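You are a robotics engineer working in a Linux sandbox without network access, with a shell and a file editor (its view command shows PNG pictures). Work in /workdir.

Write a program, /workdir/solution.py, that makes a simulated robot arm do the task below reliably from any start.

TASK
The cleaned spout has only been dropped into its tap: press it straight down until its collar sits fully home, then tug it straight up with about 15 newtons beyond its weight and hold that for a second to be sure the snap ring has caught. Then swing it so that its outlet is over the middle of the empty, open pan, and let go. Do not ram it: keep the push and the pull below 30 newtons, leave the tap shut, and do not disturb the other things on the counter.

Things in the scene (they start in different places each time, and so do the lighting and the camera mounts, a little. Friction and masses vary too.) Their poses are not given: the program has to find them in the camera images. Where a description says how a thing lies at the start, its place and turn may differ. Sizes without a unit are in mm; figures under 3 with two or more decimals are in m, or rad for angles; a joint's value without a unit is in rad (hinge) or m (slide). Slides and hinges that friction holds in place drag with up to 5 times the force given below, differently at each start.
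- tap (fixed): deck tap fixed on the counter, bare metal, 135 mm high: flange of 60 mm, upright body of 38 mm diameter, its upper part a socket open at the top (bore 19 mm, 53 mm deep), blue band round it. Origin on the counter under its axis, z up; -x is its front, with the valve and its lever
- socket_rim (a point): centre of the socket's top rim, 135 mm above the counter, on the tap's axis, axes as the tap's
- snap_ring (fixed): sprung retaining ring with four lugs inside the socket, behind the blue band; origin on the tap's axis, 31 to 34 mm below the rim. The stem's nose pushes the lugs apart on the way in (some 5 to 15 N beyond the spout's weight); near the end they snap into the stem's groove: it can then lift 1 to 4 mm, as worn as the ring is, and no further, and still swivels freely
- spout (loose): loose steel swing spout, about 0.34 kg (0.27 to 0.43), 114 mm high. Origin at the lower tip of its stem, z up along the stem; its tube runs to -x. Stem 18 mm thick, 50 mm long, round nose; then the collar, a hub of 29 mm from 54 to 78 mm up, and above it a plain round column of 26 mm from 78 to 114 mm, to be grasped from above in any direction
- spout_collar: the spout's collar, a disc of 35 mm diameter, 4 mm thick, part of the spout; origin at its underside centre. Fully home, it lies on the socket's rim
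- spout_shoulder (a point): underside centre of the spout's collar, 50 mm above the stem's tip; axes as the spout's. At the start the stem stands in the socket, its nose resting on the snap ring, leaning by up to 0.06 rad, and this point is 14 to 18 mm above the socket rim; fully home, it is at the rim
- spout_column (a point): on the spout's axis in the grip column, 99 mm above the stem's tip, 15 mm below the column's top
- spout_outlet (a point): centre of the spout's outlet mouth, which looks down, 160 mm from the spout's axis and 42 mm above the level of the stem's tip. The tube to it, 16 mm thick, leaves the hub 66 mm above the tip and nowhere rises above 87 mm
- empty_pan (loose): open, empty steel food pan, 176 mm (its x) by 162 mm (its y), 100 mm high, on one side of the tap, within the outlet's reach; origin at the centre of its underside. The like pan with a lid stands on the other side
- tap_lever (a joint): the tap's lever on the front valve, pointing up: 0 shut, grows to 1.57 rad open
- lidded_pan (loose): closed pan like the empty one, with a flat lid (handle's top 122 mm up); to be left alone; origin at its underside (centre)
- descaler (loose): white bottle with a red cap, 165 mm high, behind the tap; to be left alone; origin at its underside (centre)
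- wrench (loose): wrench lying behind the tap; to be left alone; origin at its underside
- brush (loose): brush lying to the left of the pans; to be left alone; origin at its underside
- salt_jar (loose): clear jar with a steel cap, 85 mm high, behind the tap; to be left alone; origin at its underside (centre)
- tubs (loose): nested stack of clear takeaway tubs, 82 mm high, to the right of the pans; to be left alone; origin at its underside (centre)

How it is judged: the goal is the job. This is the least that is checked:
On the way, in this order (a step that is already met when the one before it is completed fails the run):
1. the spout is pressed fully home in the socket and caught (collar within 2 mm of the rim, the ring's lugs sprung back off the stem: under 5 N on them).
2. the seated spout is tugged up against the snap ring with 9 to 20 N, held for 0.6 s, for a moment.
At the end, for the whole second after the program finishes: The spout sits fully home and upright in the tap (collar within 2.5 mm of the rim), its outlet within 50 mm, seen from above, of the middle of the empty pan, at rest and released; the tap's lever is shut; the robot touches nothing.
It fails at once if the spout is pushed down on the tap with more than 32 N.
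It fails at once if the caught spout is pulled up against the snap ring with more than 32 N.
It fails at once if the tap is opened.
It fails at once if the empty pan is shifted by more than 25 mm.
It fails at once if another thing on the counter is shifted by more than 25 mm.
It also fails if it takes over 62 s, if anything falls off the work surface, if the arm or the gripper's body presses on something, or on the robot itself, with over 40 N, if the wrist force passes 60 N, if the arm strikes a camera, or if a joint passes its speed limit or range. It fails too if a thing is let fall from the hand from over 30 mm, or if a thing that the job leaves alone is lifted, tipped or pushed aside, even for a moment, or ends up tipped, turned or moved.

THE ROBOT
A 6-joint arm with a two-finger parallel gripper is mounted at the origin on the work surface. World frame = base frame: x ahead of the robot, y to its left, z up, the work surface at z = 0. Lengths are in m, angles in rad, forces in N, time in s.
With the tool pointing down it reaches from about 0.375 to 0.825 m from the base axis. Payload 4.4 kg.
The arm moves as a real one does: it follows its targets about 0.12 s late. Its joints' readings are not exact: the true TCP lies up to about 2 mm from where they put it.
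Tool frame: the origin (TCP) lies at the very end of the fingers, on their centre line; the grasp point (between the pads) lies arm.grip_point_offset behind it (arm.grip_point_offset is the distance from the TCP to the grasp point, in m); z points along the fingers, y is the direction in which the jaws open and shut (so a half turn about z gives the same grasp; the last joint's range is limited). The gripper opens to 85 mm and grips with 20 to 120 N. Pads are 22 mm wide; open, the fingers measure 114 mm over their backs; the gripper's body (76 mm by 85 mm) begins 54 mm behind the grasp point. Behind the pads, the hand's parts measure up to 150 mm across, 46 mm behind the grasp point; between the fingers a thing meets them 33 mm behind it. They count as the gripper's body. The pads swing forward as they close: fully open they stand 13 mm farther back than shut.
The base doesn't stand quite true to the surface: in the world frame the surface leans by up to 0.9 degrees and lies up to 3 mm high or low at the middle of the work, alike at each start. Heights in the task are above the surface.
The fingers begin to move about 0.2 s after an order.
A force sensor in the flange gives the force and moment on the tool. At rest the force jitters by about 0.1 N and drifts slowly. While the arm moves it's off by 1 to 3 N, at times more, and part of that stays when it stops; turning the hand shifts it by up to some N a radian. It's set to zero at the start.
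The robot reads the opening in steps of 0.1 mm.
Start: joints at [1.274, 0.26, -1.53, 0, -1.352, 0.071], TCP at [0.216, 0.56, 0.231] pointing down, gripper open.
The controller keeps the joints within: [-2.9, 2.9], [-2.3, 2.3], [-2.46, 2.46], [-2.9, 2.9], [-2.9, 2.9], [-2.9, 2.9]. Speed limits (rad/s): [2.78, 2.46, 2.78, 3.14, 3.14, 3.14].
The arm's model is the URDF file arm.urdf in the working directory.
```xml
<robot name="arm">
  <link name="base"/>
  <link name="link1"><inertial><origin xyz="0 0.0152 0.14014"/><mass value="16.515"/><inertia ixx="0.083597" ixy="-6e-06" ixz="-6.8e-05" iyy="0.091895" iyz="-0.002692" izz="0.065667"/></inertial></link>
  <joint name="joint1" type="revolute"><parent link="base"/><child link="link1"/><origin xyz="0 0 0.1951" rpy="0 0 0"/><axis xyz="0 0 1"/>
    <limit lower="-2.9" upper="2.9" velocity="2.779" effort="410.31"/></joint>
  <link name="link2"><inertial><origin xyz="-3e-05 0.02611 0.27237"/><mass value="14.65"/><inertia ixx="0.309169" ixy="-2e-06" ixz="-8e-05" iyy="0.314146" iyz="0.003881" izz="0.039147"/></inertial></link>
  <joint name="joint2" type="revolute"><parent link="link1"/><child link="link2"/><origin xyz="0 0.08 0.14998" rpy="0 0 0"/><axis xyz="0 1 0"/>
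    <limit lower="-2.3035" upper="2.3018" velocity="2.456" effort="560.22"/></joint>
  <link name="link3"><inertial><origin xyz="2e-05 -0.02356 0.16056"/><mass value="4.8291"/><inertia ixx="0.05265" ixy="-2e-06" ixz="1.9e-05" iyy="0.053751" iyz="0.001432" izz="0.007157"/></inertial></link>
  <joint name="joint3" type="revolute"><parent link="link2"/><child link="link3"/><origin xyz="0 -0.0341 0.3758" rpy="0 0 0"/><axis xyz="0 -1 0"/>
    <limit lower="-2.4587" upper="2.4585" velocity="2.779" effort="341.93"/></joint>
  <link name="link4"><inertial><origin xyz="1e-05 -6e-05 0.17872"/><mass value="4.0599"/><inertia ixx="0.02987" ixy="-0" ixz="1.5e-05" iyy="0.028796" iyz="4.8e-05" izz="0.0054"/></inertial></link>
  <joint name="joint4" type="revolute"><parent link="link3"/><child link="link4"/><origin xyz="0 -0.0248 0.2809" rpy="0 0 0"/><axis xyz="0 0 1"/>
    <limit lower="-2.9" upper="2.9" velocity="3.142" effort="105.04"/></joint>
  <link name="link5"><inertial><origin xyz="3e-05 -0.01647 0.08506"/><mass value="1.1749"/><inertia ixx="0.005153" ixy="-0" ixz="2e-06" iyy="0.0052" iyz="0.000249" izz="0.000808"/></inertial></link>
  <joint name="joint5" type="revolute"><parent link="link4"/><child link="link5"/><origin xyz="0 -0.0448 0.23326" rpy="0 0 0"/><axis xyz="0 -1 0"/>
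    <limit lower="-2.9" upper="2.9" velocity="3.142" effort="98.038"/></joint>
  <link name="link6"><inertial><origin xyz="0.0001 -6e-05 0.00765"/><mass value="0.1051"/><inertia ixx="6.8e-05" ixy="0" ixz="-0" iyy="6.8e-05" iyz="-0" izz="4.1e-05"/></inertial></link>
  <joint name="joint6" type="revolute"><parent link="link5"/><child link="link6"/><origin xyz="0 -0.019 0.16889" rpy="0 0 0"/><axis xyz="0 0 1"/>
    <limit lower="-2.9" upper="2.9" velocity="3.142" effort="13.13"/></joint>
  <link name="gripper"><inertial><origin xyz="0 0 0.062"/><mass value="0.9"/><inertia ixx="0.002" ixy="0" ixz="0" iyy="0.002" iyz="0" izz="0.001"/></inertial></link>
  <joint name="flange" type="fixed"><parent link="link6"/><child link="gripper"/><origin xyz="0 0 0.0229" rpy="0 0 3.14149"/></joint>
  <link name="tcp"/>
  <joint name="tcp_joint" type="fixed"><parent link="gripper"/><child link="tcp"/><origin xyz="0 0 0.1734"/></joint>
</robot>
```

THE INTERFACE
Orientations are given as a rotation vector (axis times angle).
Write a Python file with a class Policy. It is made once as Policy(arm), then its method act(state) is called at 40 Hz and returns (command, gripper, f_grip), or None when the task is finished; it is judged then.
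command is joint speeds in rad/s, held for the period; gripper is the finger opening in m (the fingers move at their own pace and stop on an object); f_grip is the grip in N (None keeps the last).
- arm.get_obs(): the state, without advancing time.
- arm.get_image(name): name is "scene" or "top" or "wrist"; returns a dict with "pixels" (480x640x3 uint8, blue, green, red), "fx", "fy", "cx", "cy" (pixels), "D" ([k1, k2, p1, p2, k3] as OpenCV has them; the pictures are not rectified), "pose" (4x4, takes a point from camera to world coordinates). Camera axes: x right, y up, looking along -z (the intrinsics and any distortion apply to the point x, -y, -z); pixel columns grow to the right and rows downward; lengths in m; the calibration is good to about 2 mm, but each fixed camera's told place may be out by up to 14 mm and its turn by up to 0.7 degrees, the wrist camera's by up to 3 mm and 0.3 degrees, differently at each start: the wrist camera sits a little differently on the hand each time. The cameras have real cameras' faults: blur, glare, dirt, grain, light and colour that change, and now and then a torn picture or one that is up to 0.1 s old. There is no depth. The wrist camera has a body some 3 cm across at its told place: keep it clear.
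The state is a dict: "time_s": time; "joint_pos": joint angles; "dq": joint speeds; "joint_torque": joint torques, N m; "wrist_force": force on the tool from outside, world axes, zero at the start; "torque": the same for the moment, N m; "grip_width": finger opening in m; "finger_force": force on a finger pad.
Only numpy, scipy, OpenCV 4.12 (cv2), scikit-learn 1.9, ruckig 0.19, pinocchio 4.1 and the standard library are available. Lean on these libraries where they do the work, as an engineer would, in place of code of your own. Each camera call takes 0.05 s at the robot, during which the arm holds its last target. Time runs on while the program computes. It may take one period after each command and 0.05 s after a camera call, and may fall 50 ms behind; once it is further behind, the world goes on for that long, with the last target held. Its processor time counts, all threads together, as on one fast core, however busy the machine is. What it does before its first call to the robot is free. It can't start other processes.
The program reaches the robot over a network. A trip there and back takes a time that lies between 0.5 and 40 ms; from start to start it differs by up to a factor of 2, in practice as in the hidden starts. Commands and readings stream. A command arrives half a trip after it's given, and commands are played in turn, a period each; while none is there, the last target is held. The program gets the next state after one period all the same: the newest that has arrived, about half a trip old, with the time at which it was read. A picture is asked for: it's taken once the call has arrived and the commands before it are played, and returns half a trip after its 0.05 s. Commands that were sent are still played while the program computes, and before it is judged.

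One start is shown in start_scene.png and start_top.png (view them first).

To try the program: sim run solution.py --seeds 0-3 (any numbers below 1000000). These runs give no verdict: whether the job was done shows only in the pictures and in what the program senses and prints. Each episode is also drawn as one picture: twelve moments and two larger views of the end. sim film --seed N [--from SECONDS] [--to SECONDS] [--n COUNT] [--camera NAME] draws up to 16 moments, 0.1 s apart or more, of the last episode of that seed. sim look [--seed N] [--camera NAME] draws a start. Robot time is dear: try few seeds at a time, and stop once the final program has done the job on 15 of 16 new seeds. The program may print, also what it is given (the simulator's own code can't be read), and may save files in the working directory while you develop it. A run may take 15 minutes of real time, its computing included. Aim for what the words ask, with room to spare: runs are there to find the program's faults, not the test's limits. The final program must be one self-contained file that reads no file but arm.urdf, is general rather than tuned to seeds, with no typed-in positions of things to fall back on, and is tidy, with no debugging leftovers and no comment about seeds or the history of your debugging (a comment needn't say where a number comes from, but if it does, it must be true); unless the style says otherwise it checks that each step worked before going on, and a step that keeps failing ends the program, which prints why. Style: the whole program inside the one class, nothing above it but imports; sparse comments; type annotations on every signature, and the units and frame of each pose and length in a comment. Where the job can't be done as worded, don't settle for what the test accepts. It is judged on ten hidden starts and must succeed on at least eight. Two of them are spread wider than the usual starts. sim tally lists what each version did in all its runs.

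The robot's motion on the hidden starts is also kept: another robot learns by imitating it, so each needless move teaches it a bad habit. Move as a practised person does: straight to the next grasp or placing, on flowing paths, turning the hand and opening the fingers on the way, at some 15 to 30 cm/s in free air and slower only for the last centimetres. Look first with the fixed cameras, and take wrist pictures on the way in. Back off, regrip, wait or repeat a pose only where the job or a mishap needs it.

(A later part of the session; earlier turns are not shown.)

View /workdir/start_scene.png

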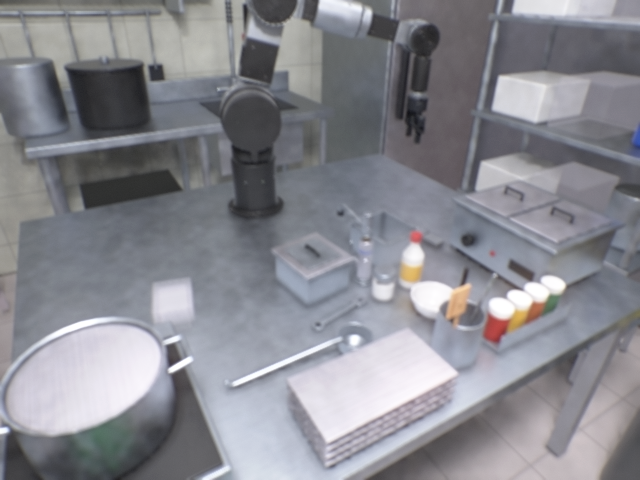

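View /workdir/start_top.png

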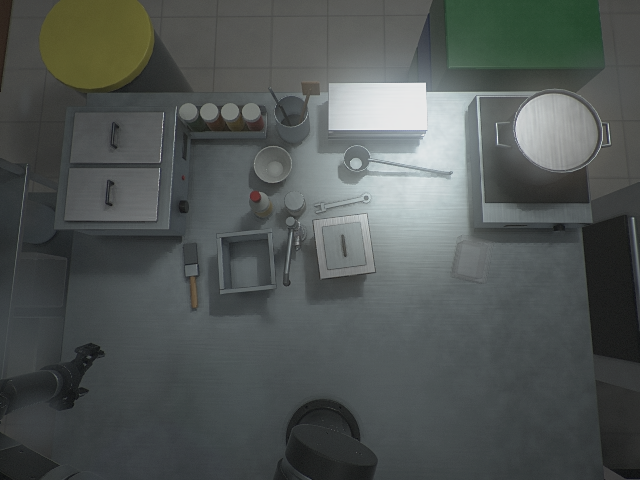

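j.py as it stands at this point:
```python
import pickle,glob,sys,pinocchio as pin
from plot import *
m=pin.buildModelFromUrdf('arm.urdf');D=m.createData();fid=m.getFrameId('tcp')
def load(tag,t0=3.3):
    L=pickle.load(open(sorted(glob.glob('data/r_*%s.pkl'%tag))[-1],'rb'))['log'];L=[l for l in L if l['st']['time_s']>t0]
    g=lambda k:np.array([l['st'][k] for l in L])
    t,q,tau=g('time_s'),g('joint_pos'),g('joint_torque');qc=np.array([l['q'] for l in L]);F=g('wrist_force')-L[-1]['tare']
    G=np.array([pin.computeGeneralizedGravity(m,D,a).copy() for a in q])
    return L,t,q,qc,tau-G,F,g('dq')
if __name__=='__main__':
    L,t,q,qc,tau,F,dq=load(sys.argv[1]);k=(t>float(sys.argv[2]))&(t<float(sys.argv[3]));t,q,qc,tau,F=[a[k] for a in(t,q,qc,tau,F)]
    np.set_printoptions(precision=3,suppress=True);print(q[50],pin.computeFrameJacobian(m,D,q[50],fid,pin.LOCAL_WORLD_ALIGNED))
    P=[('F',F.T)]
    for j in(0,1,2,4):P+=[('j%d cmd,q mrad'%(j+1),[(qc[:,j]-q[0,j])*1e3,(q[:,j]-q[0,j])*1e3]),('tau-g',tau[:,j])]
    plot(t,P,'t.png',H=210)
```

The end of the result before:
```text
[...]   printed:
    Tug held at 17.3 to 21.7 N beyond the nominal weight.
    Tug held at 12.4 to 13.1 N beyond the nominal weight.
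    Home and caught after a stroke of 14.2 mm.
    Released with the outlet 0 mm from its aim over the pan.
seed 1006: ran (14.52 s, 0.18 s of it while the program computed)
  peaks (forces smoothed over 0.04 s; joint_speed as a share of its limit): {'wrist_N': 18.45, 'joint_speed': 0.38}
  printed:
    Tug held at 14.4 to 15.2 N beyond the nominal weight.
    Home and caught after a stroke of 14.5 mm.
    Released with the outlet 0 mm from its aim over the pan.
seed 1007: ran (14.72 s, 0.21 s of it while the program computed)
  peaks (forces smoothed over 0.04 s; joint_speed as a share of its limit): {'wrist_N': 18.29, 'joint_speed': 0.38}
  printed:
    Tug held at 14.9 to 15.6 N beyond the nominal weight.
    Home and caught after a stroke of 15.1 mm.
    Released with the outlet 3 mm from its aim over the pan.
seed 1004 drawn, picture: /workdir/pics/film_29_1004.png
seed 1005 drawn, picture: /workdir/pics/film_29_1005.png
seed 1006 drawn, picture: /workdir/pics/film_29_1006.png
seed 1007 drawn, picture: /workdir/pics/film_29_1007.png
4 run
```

```bash
cd /workdir; cat solution.py dbg_tail.py > dbg.py; sim run dbg.py --seeds 1002-1003 | grep -v drawn; cat > tg.py <<'E'
from j import *
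ims=[]
for f in sorted(glob.glob('data/r_*'))[-int(sys.argv[1]):]:
    L,t,q,qc,tau,F,dq=load(f[7:-4]);T=np.array([(l['names'] or [''])[-1]=='tug' for l in L]);z=np.array([l['h'][2] for l in L])*1e3
    for a in np.where(np.diff(T*1)>0)[0][:2]:
        k=slice(a-8,a+int(sys.argv[2]))
        plot(t[k],[(f[-10:-4]+' Fz',F[k,2]),('q2 cmd, q2 mrad, z mm',[(qc[k,1]-q[a,1])*1e3,(q[k,1]-q[a,1])*1e3,z[k]-z[a]]),('tau2, with ext',[tau[k,1],tau[k,1]-F[k,2]*np.hypot(*L[a]['h'][:2])]),('dq2',dq[k,1]*1e3)],'t.png',W=480,H=230);ims.append(cv2.imread('t.png'))
while len(ims)%4:ims.append(ims[0]*0)
cv2.imwrite('t.png',np.vstack([np.hstack(ims[i:i+4]) for i in range(0,len(ims),4)]))
E
python3 tg.py 4 85
```

View /workdir/t.png

```text
seed 1002: ran (17.4 s, 0.24 s of it while the program computed)
  peaks (forces smoothed over 0.04 s; joint_speed as a share of its limit): {'wrist_N': 24.92, 'joint_speed': 0.38}
  printed:
    Tug held at 18.4 to 22.2 N beyond the nominal weight.
    Tug held at 12.8 to 13.9 N beyond the nominal weight.
    Home and caught after a stroke of 14.0 mm.
    Released with the outlet 3 mm from its aim over the pan.
    tag 1799218653912 fits [0.72, 0.46, 0.52, 0.54, 0.64]
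seed 1003: ran (18.92 s, 0.23 s of it while the program computed)
  peaks (forces smoothed over 0.04 s; joint_speed as a share of its limit): {'wrist_N': 24.62, 'joint_speed': 0.24}
  printed:
    Tug held at 16.5 to 20.3 N beyond the nominal weight.
    Tug held at 19.0 to 22.5 N beyond the nominal weight.
    Tug held at 16.3 to 20.4 N beyond the nominal weight.
    Stopped: the tug does not hold
    tag 1799218655218 fits [0.64, 0.44, 0.5]
2 run
```

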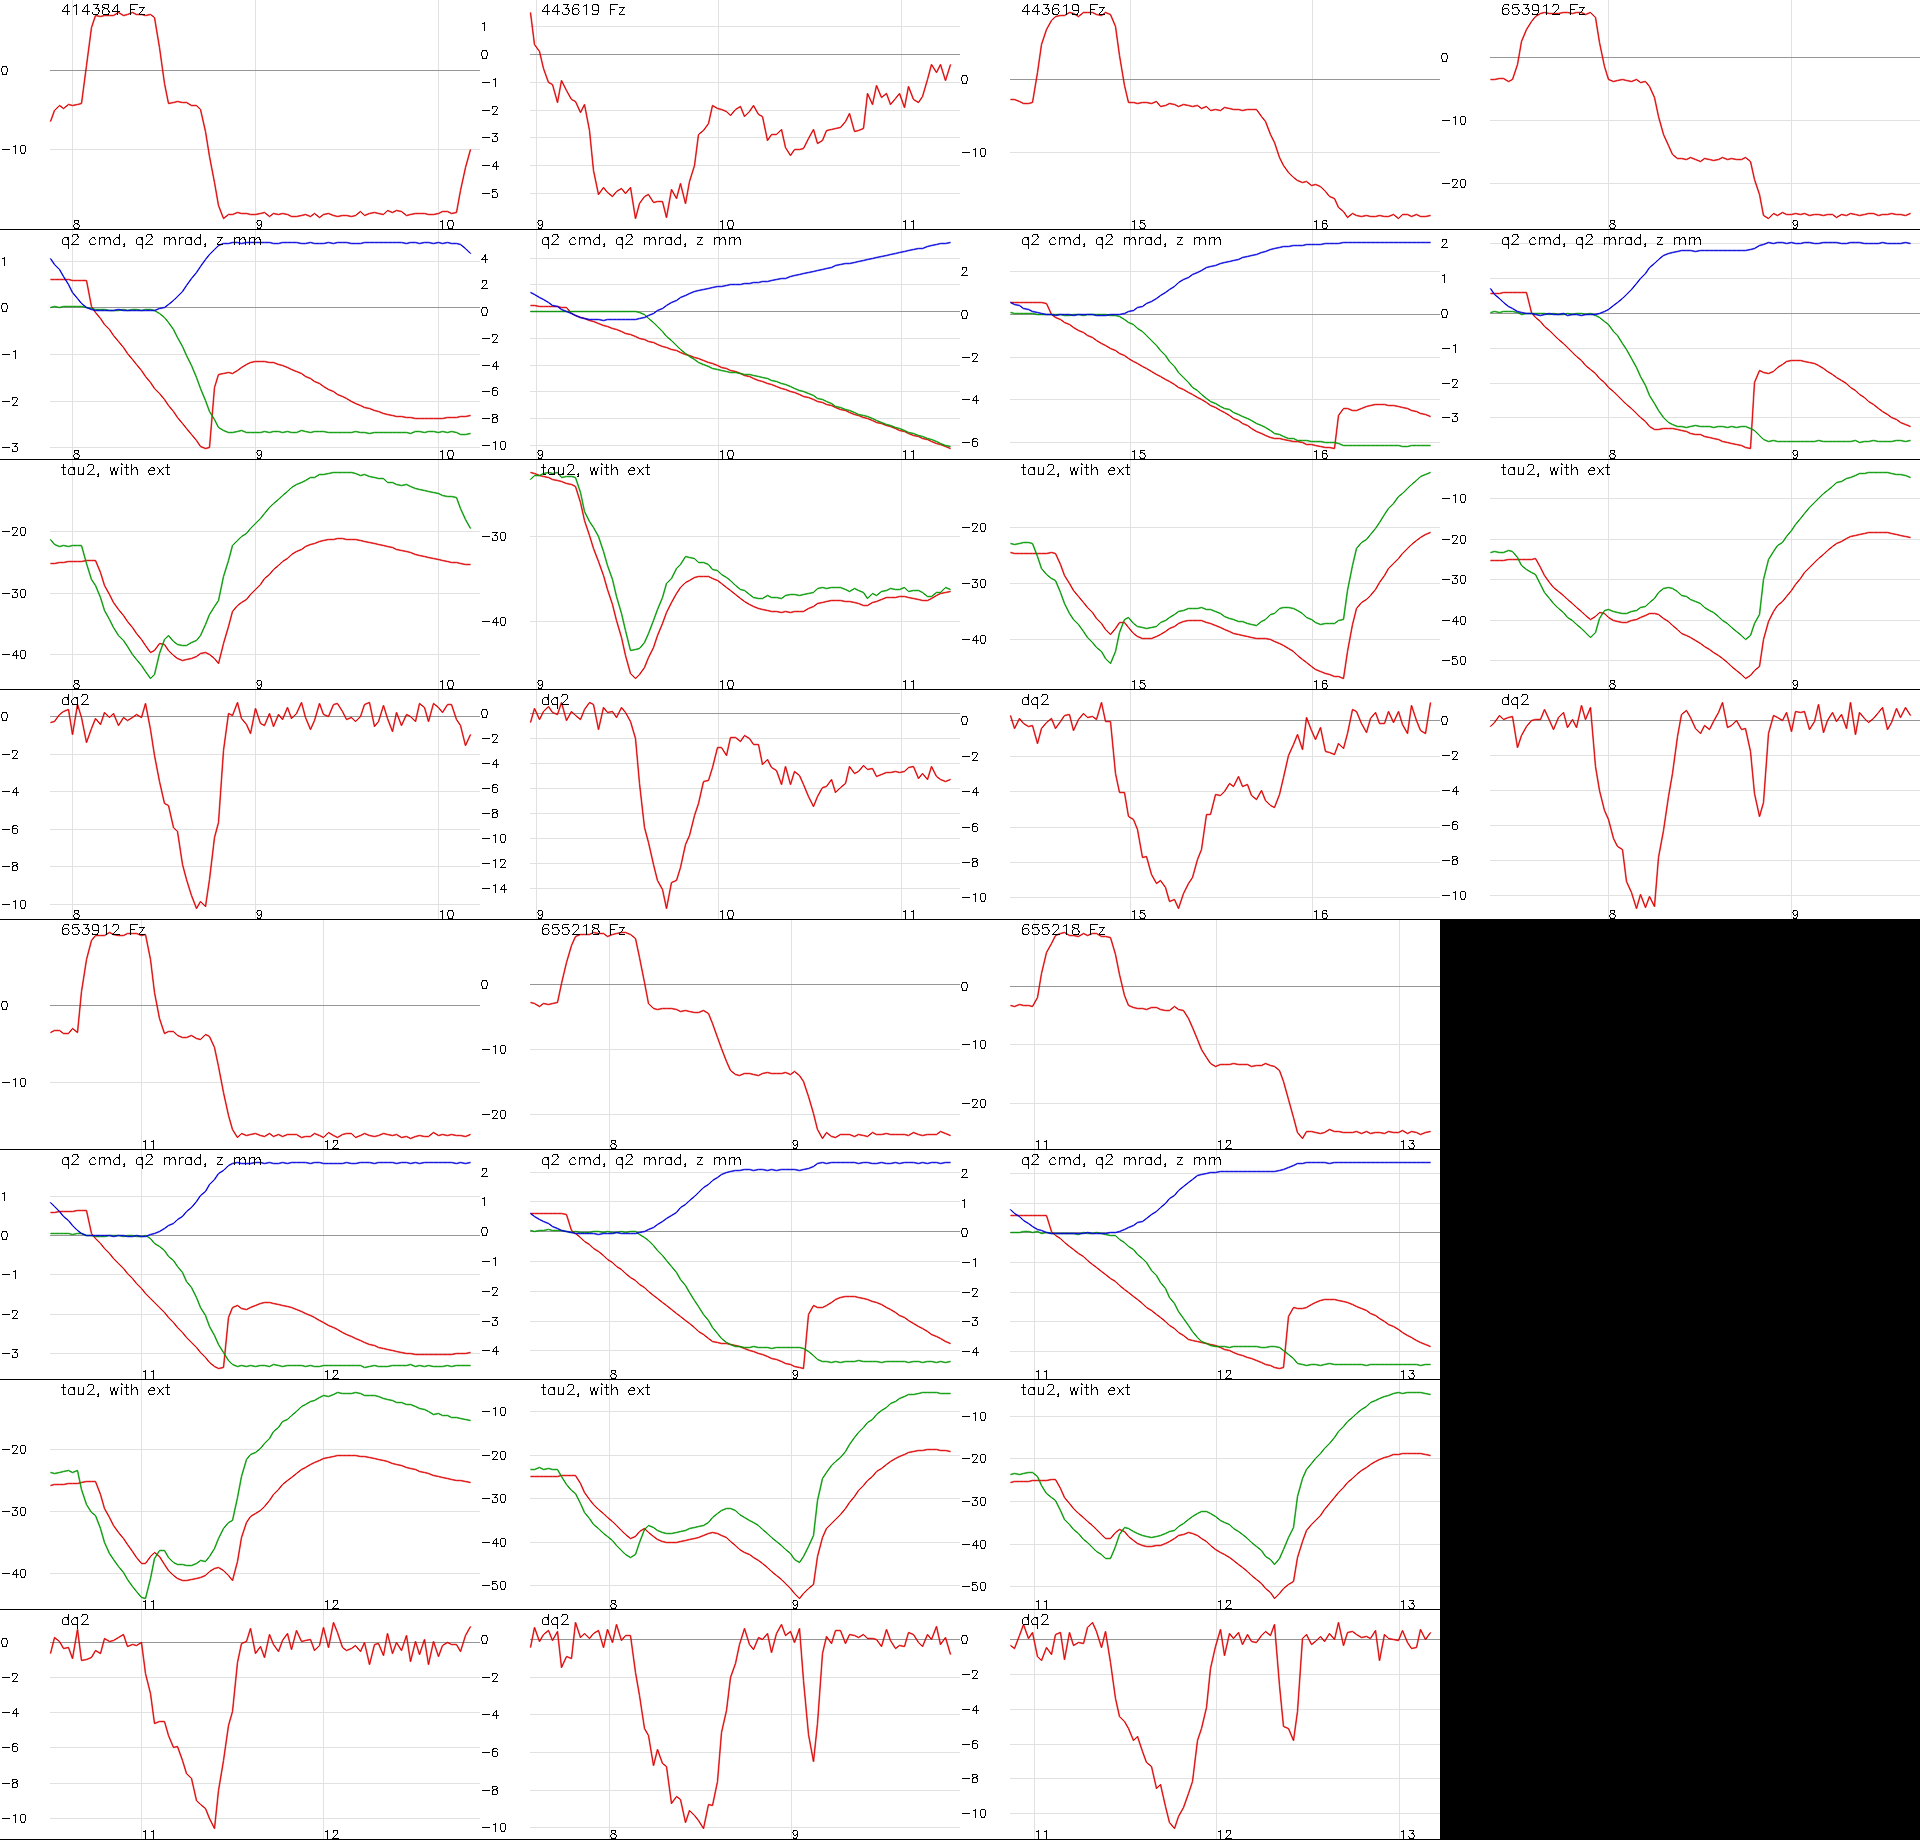

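```bash
cd /workdir; cat > m1.py <<'E'
import numpy as np
np.set_printoptions(precision=1,suppress=True,linewidth=200)
def sim(pol,N=600,seed=0,play=None,trace=False,dmax=15):
    g=np.random.default_rng(seed);U=lambda a,b:g.uniform(a,b,N)
    pl=U(.0007,.004);r=U(.47,.7);k=U(30e3,45e3);M=7+(r/.6)**2*U(4,7);W=U(2.6,4.2);dl=g.integers(0,dmax,N);F0=U(9,14)
    if play is not None:pl[:]=play;r[:]=.57;k[:]=38e3;M[:]=12;W[:]=3.3;dl[:]=3;F0[:]=10
    q=F0/80e3/r;v=0*q;c=q+.0006;a=c.copy();b=c.copy();I=-25-8000*.0006+0*q;H=[c.copy()]*60;stuck=np.ones(N,bool);err0=0*q;done=np.zeros(N,bool);hist=[];tau=-25+0*q;F=F0-W;tr=[];ar=np.arange(N);H=np.array(H);peak=0*q;T=0*q
    for n in range(110):
        hist.append(-F-3.3+g.normal(0,.2,N));lift,stop=pol(hist,-v*r+g.normal(0,.0003,N));done|=stop;T+=~done*.025
        err=np.where(done,-25-tau,-lift*r);d=(.4*(err-err0)+4.5*err*.025)/8000;err0=err;tr.append([F[0],v[0]*1e3,tau[0]])
        H=np.vstack([H[-60:],c+d*np.arange(1,26)[:,None]/25]);c=c+d
        for i in range(25):
            u=H[60+i-14-dl,ar];a+=(u-a)/45;db=(a-b)/.045;b+=db*.001;z=-q*r
            seat=np.maximum(-z*80e3+(z<0)*800*v*r,0);ring=np.maximum((z-pl)*k-(z>pl)*300*v*r,0);F=seat-ring-W;peak=np.maximum(peak,ring)
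            I+=(seat<4)*32*(b-q);tau=8000*(b-q)+570*(db-v)+I;net=tau-F*r
            stuck&=abs(net)<43.5;s=np.where(v==0,np.sign(net),np.sign(v));vn=v+(net-35.5*s)/M*.001;stuck|=vn*s<0;v=np.where(stuck,0,vn);q=q+v*.001
    return np.array(tr).T if trace else (ring,T)
def old(h,v):
    rise=h[-1]-h[-3:][0];sh=15-h[-1];return np.minimum(sh+2,15),(sh<np.minimum(.8*rise,5))|(sh<1.5)&(rise<.1)
def new(L,boost,lead,cap,off=0):
    def p(h,v):
        rise=h[-1]-h[-3:][0];sh=15-h[-1];return L+boost*np.clip(h[-1],0,15),sh<np.minimum(lead*rise+off,cap)
    return p
if __name__=='__main__':
    print(sim(old,1,play=.0017,trace=True)[:,12:60])
    R=lambda x:(np.percentile(x[0],[0,2,25,50,75,98,100]),x[1].mean().round(2))
    print('old',R(sim(old)))
    for L in(9,12,15):
        for boost in(0,.5,1):
            for lead in(.9,1.2):print(L,boost,lead,R(sim(new(L,boost,lead,8))))
E
python3 m1.py
```

```text
[[  6.7   6.7  -1.2  -3.3  -3.3  -3.3  -3.3  -3.3  -3.3  -3.3  -3.3  -3.3  -3.3  -3.3  -3.3  -3.3  -3.3  -3.3  -3.3  -3.3  -3.3  -3.3  -6.4  -7.8  -8.9  -9.8 -10.6 -11.3 -12.1 -12.9 -13.7 -14.4
  -15.1 -15.8 -16.5 -17.2 -17.8 -17.7 -17.7 -17.7 -17.7 -17.7 -17.7 -17.7 -17.7 -17.7 -17.7 -17.7]
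 [  0.    0.   -6.5  -5.5  -5.8  -6.4  -7.   -7.4  -7.5  -7.5  -7.4  -7.2  -7.   -6.8  -6.6  -6.3  -6.1  -6.   -5.8  -5.7  -5.5  -5.4  -3.8  -2.5  -1.9  -1.6  -1.4  -1.4  -1.5  -1.5  -1.4  -1.4
   -1.3  -1.3  -1.2  -1.2  -1.    0.    0.    0.    0.    0.    0.    0.    0.    0.    0.    0. ]
 [-38.7 -39.6 -36.2 -37.2 -37.7 -37.7 -37.6 -37.5 -37.4 -37.4 -37.3 -37.3 -37.3 -37.3 -37.3 -37.3 -37.3 -37.3 -37.3 -37.3 -37.3 -37.3 -38.3 -39.5 -40.4 -41.  -41.5 -42.  -42.4 -42.8 -43.3 -43.7
  -44.1 -44.5 -44.9 -45.3 -45.1 -40.4 -36.  -33.9 -33.1 -32.6 -31.8 -30.7 -29.5 -28.4 -27.4 -26.5]]
old (array([13.1, 13.5, 14.2, 14.7, 15.2, 15.8, 16.4]), np.float64(1.45))
9 0 0.9 (array([ 0. ,  0. , 13.7, 14.6, 15.2, 16.1, 16.8]), np.float64(2.06))
9 0 1.2 (array([ 0. ,  0. , 13.2, 13.9, 14.5, 15.6, 16.4]), np.float64(2.05))
9 0.5 0.9 (array([ 0. ,  0. , 14.1, 15. , 15.6, 16.8, 17.5]), np.float64(1.99))
9 0.5 1.2 (array([ 0. ,  0. , 13.1, 14.1, 14.8, 15.9, 16.8]), np.float64(1.97))
9 1 0.9 (array([ 0. ,  0. , 14.2, 15.1, 16.1, 17.5, 18.4]), np.float64(1.94))
9 1 1.2 (array([ 0. ,  0. , 13.2, 14.3, 15. , 16.7, 18. ]), np.float64(1.93))
12 0 0.9 (array([ 0. ,  4.2, 14.3, 14.8, 15.4, 16.3, 17. ]), np.float64(1.63))
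12 0 1.2 (array([ 0. ,  4.2, 13.5, 14.1, 14.6, 15.7, 16.3]), np.float64(1.62))
12 0.5 0.9 (array([ 0. ,  4.9, 14.4, 15.2, 15.8, 16.9, 17.6]), np.float64(1.57))
12 0.5 1.2 (array([ 0. ,  4.9, 13.6, 14.3, 14.9, 16. , 16.5]), np.float64(1.56))
12 1 0.9 (array([ 0. ,  5.4, 14.8, 15.6, 16.3, 17.7, 18.6]), np.float64(1.54))
12 1 1.2 (array([ 0. ,  5.4, 13.8, 14.5, 15.2, 16.8, 18.1]), np.float64(1.53))
15 0 0.9 (array([ 9.6, 13.3, 14.4, 15. , 15.5, 16.7, 17.4]), np.float64(1.32))
15 0 1.2 (array([ 7.7,  9.2, 13.6, 14.1, 14.7, 15.8, 16.8]), np.float64(1.3))
15 0.5 0.9 (array([10.1, 13.4, 14.7, 15.4, 16. , 17.4, 18.6]), np.float64(1.28))
15 0.5 1.2 (array([ 8. ,  9.6, 13.6, 14.3, 15. , 16.3, 17. ]), np.float64(1.26))
15 1 0.9 (array([ 9.4, 13.6, 15. , 15.9, 16.6, 18. , 19.2]), np.float64(1.25))
15 1 1.2 (array([ 8.1,  9.4, 13.9, 14.6, 15.4, 17.1, 18.1]), np.float64(1.24))
```

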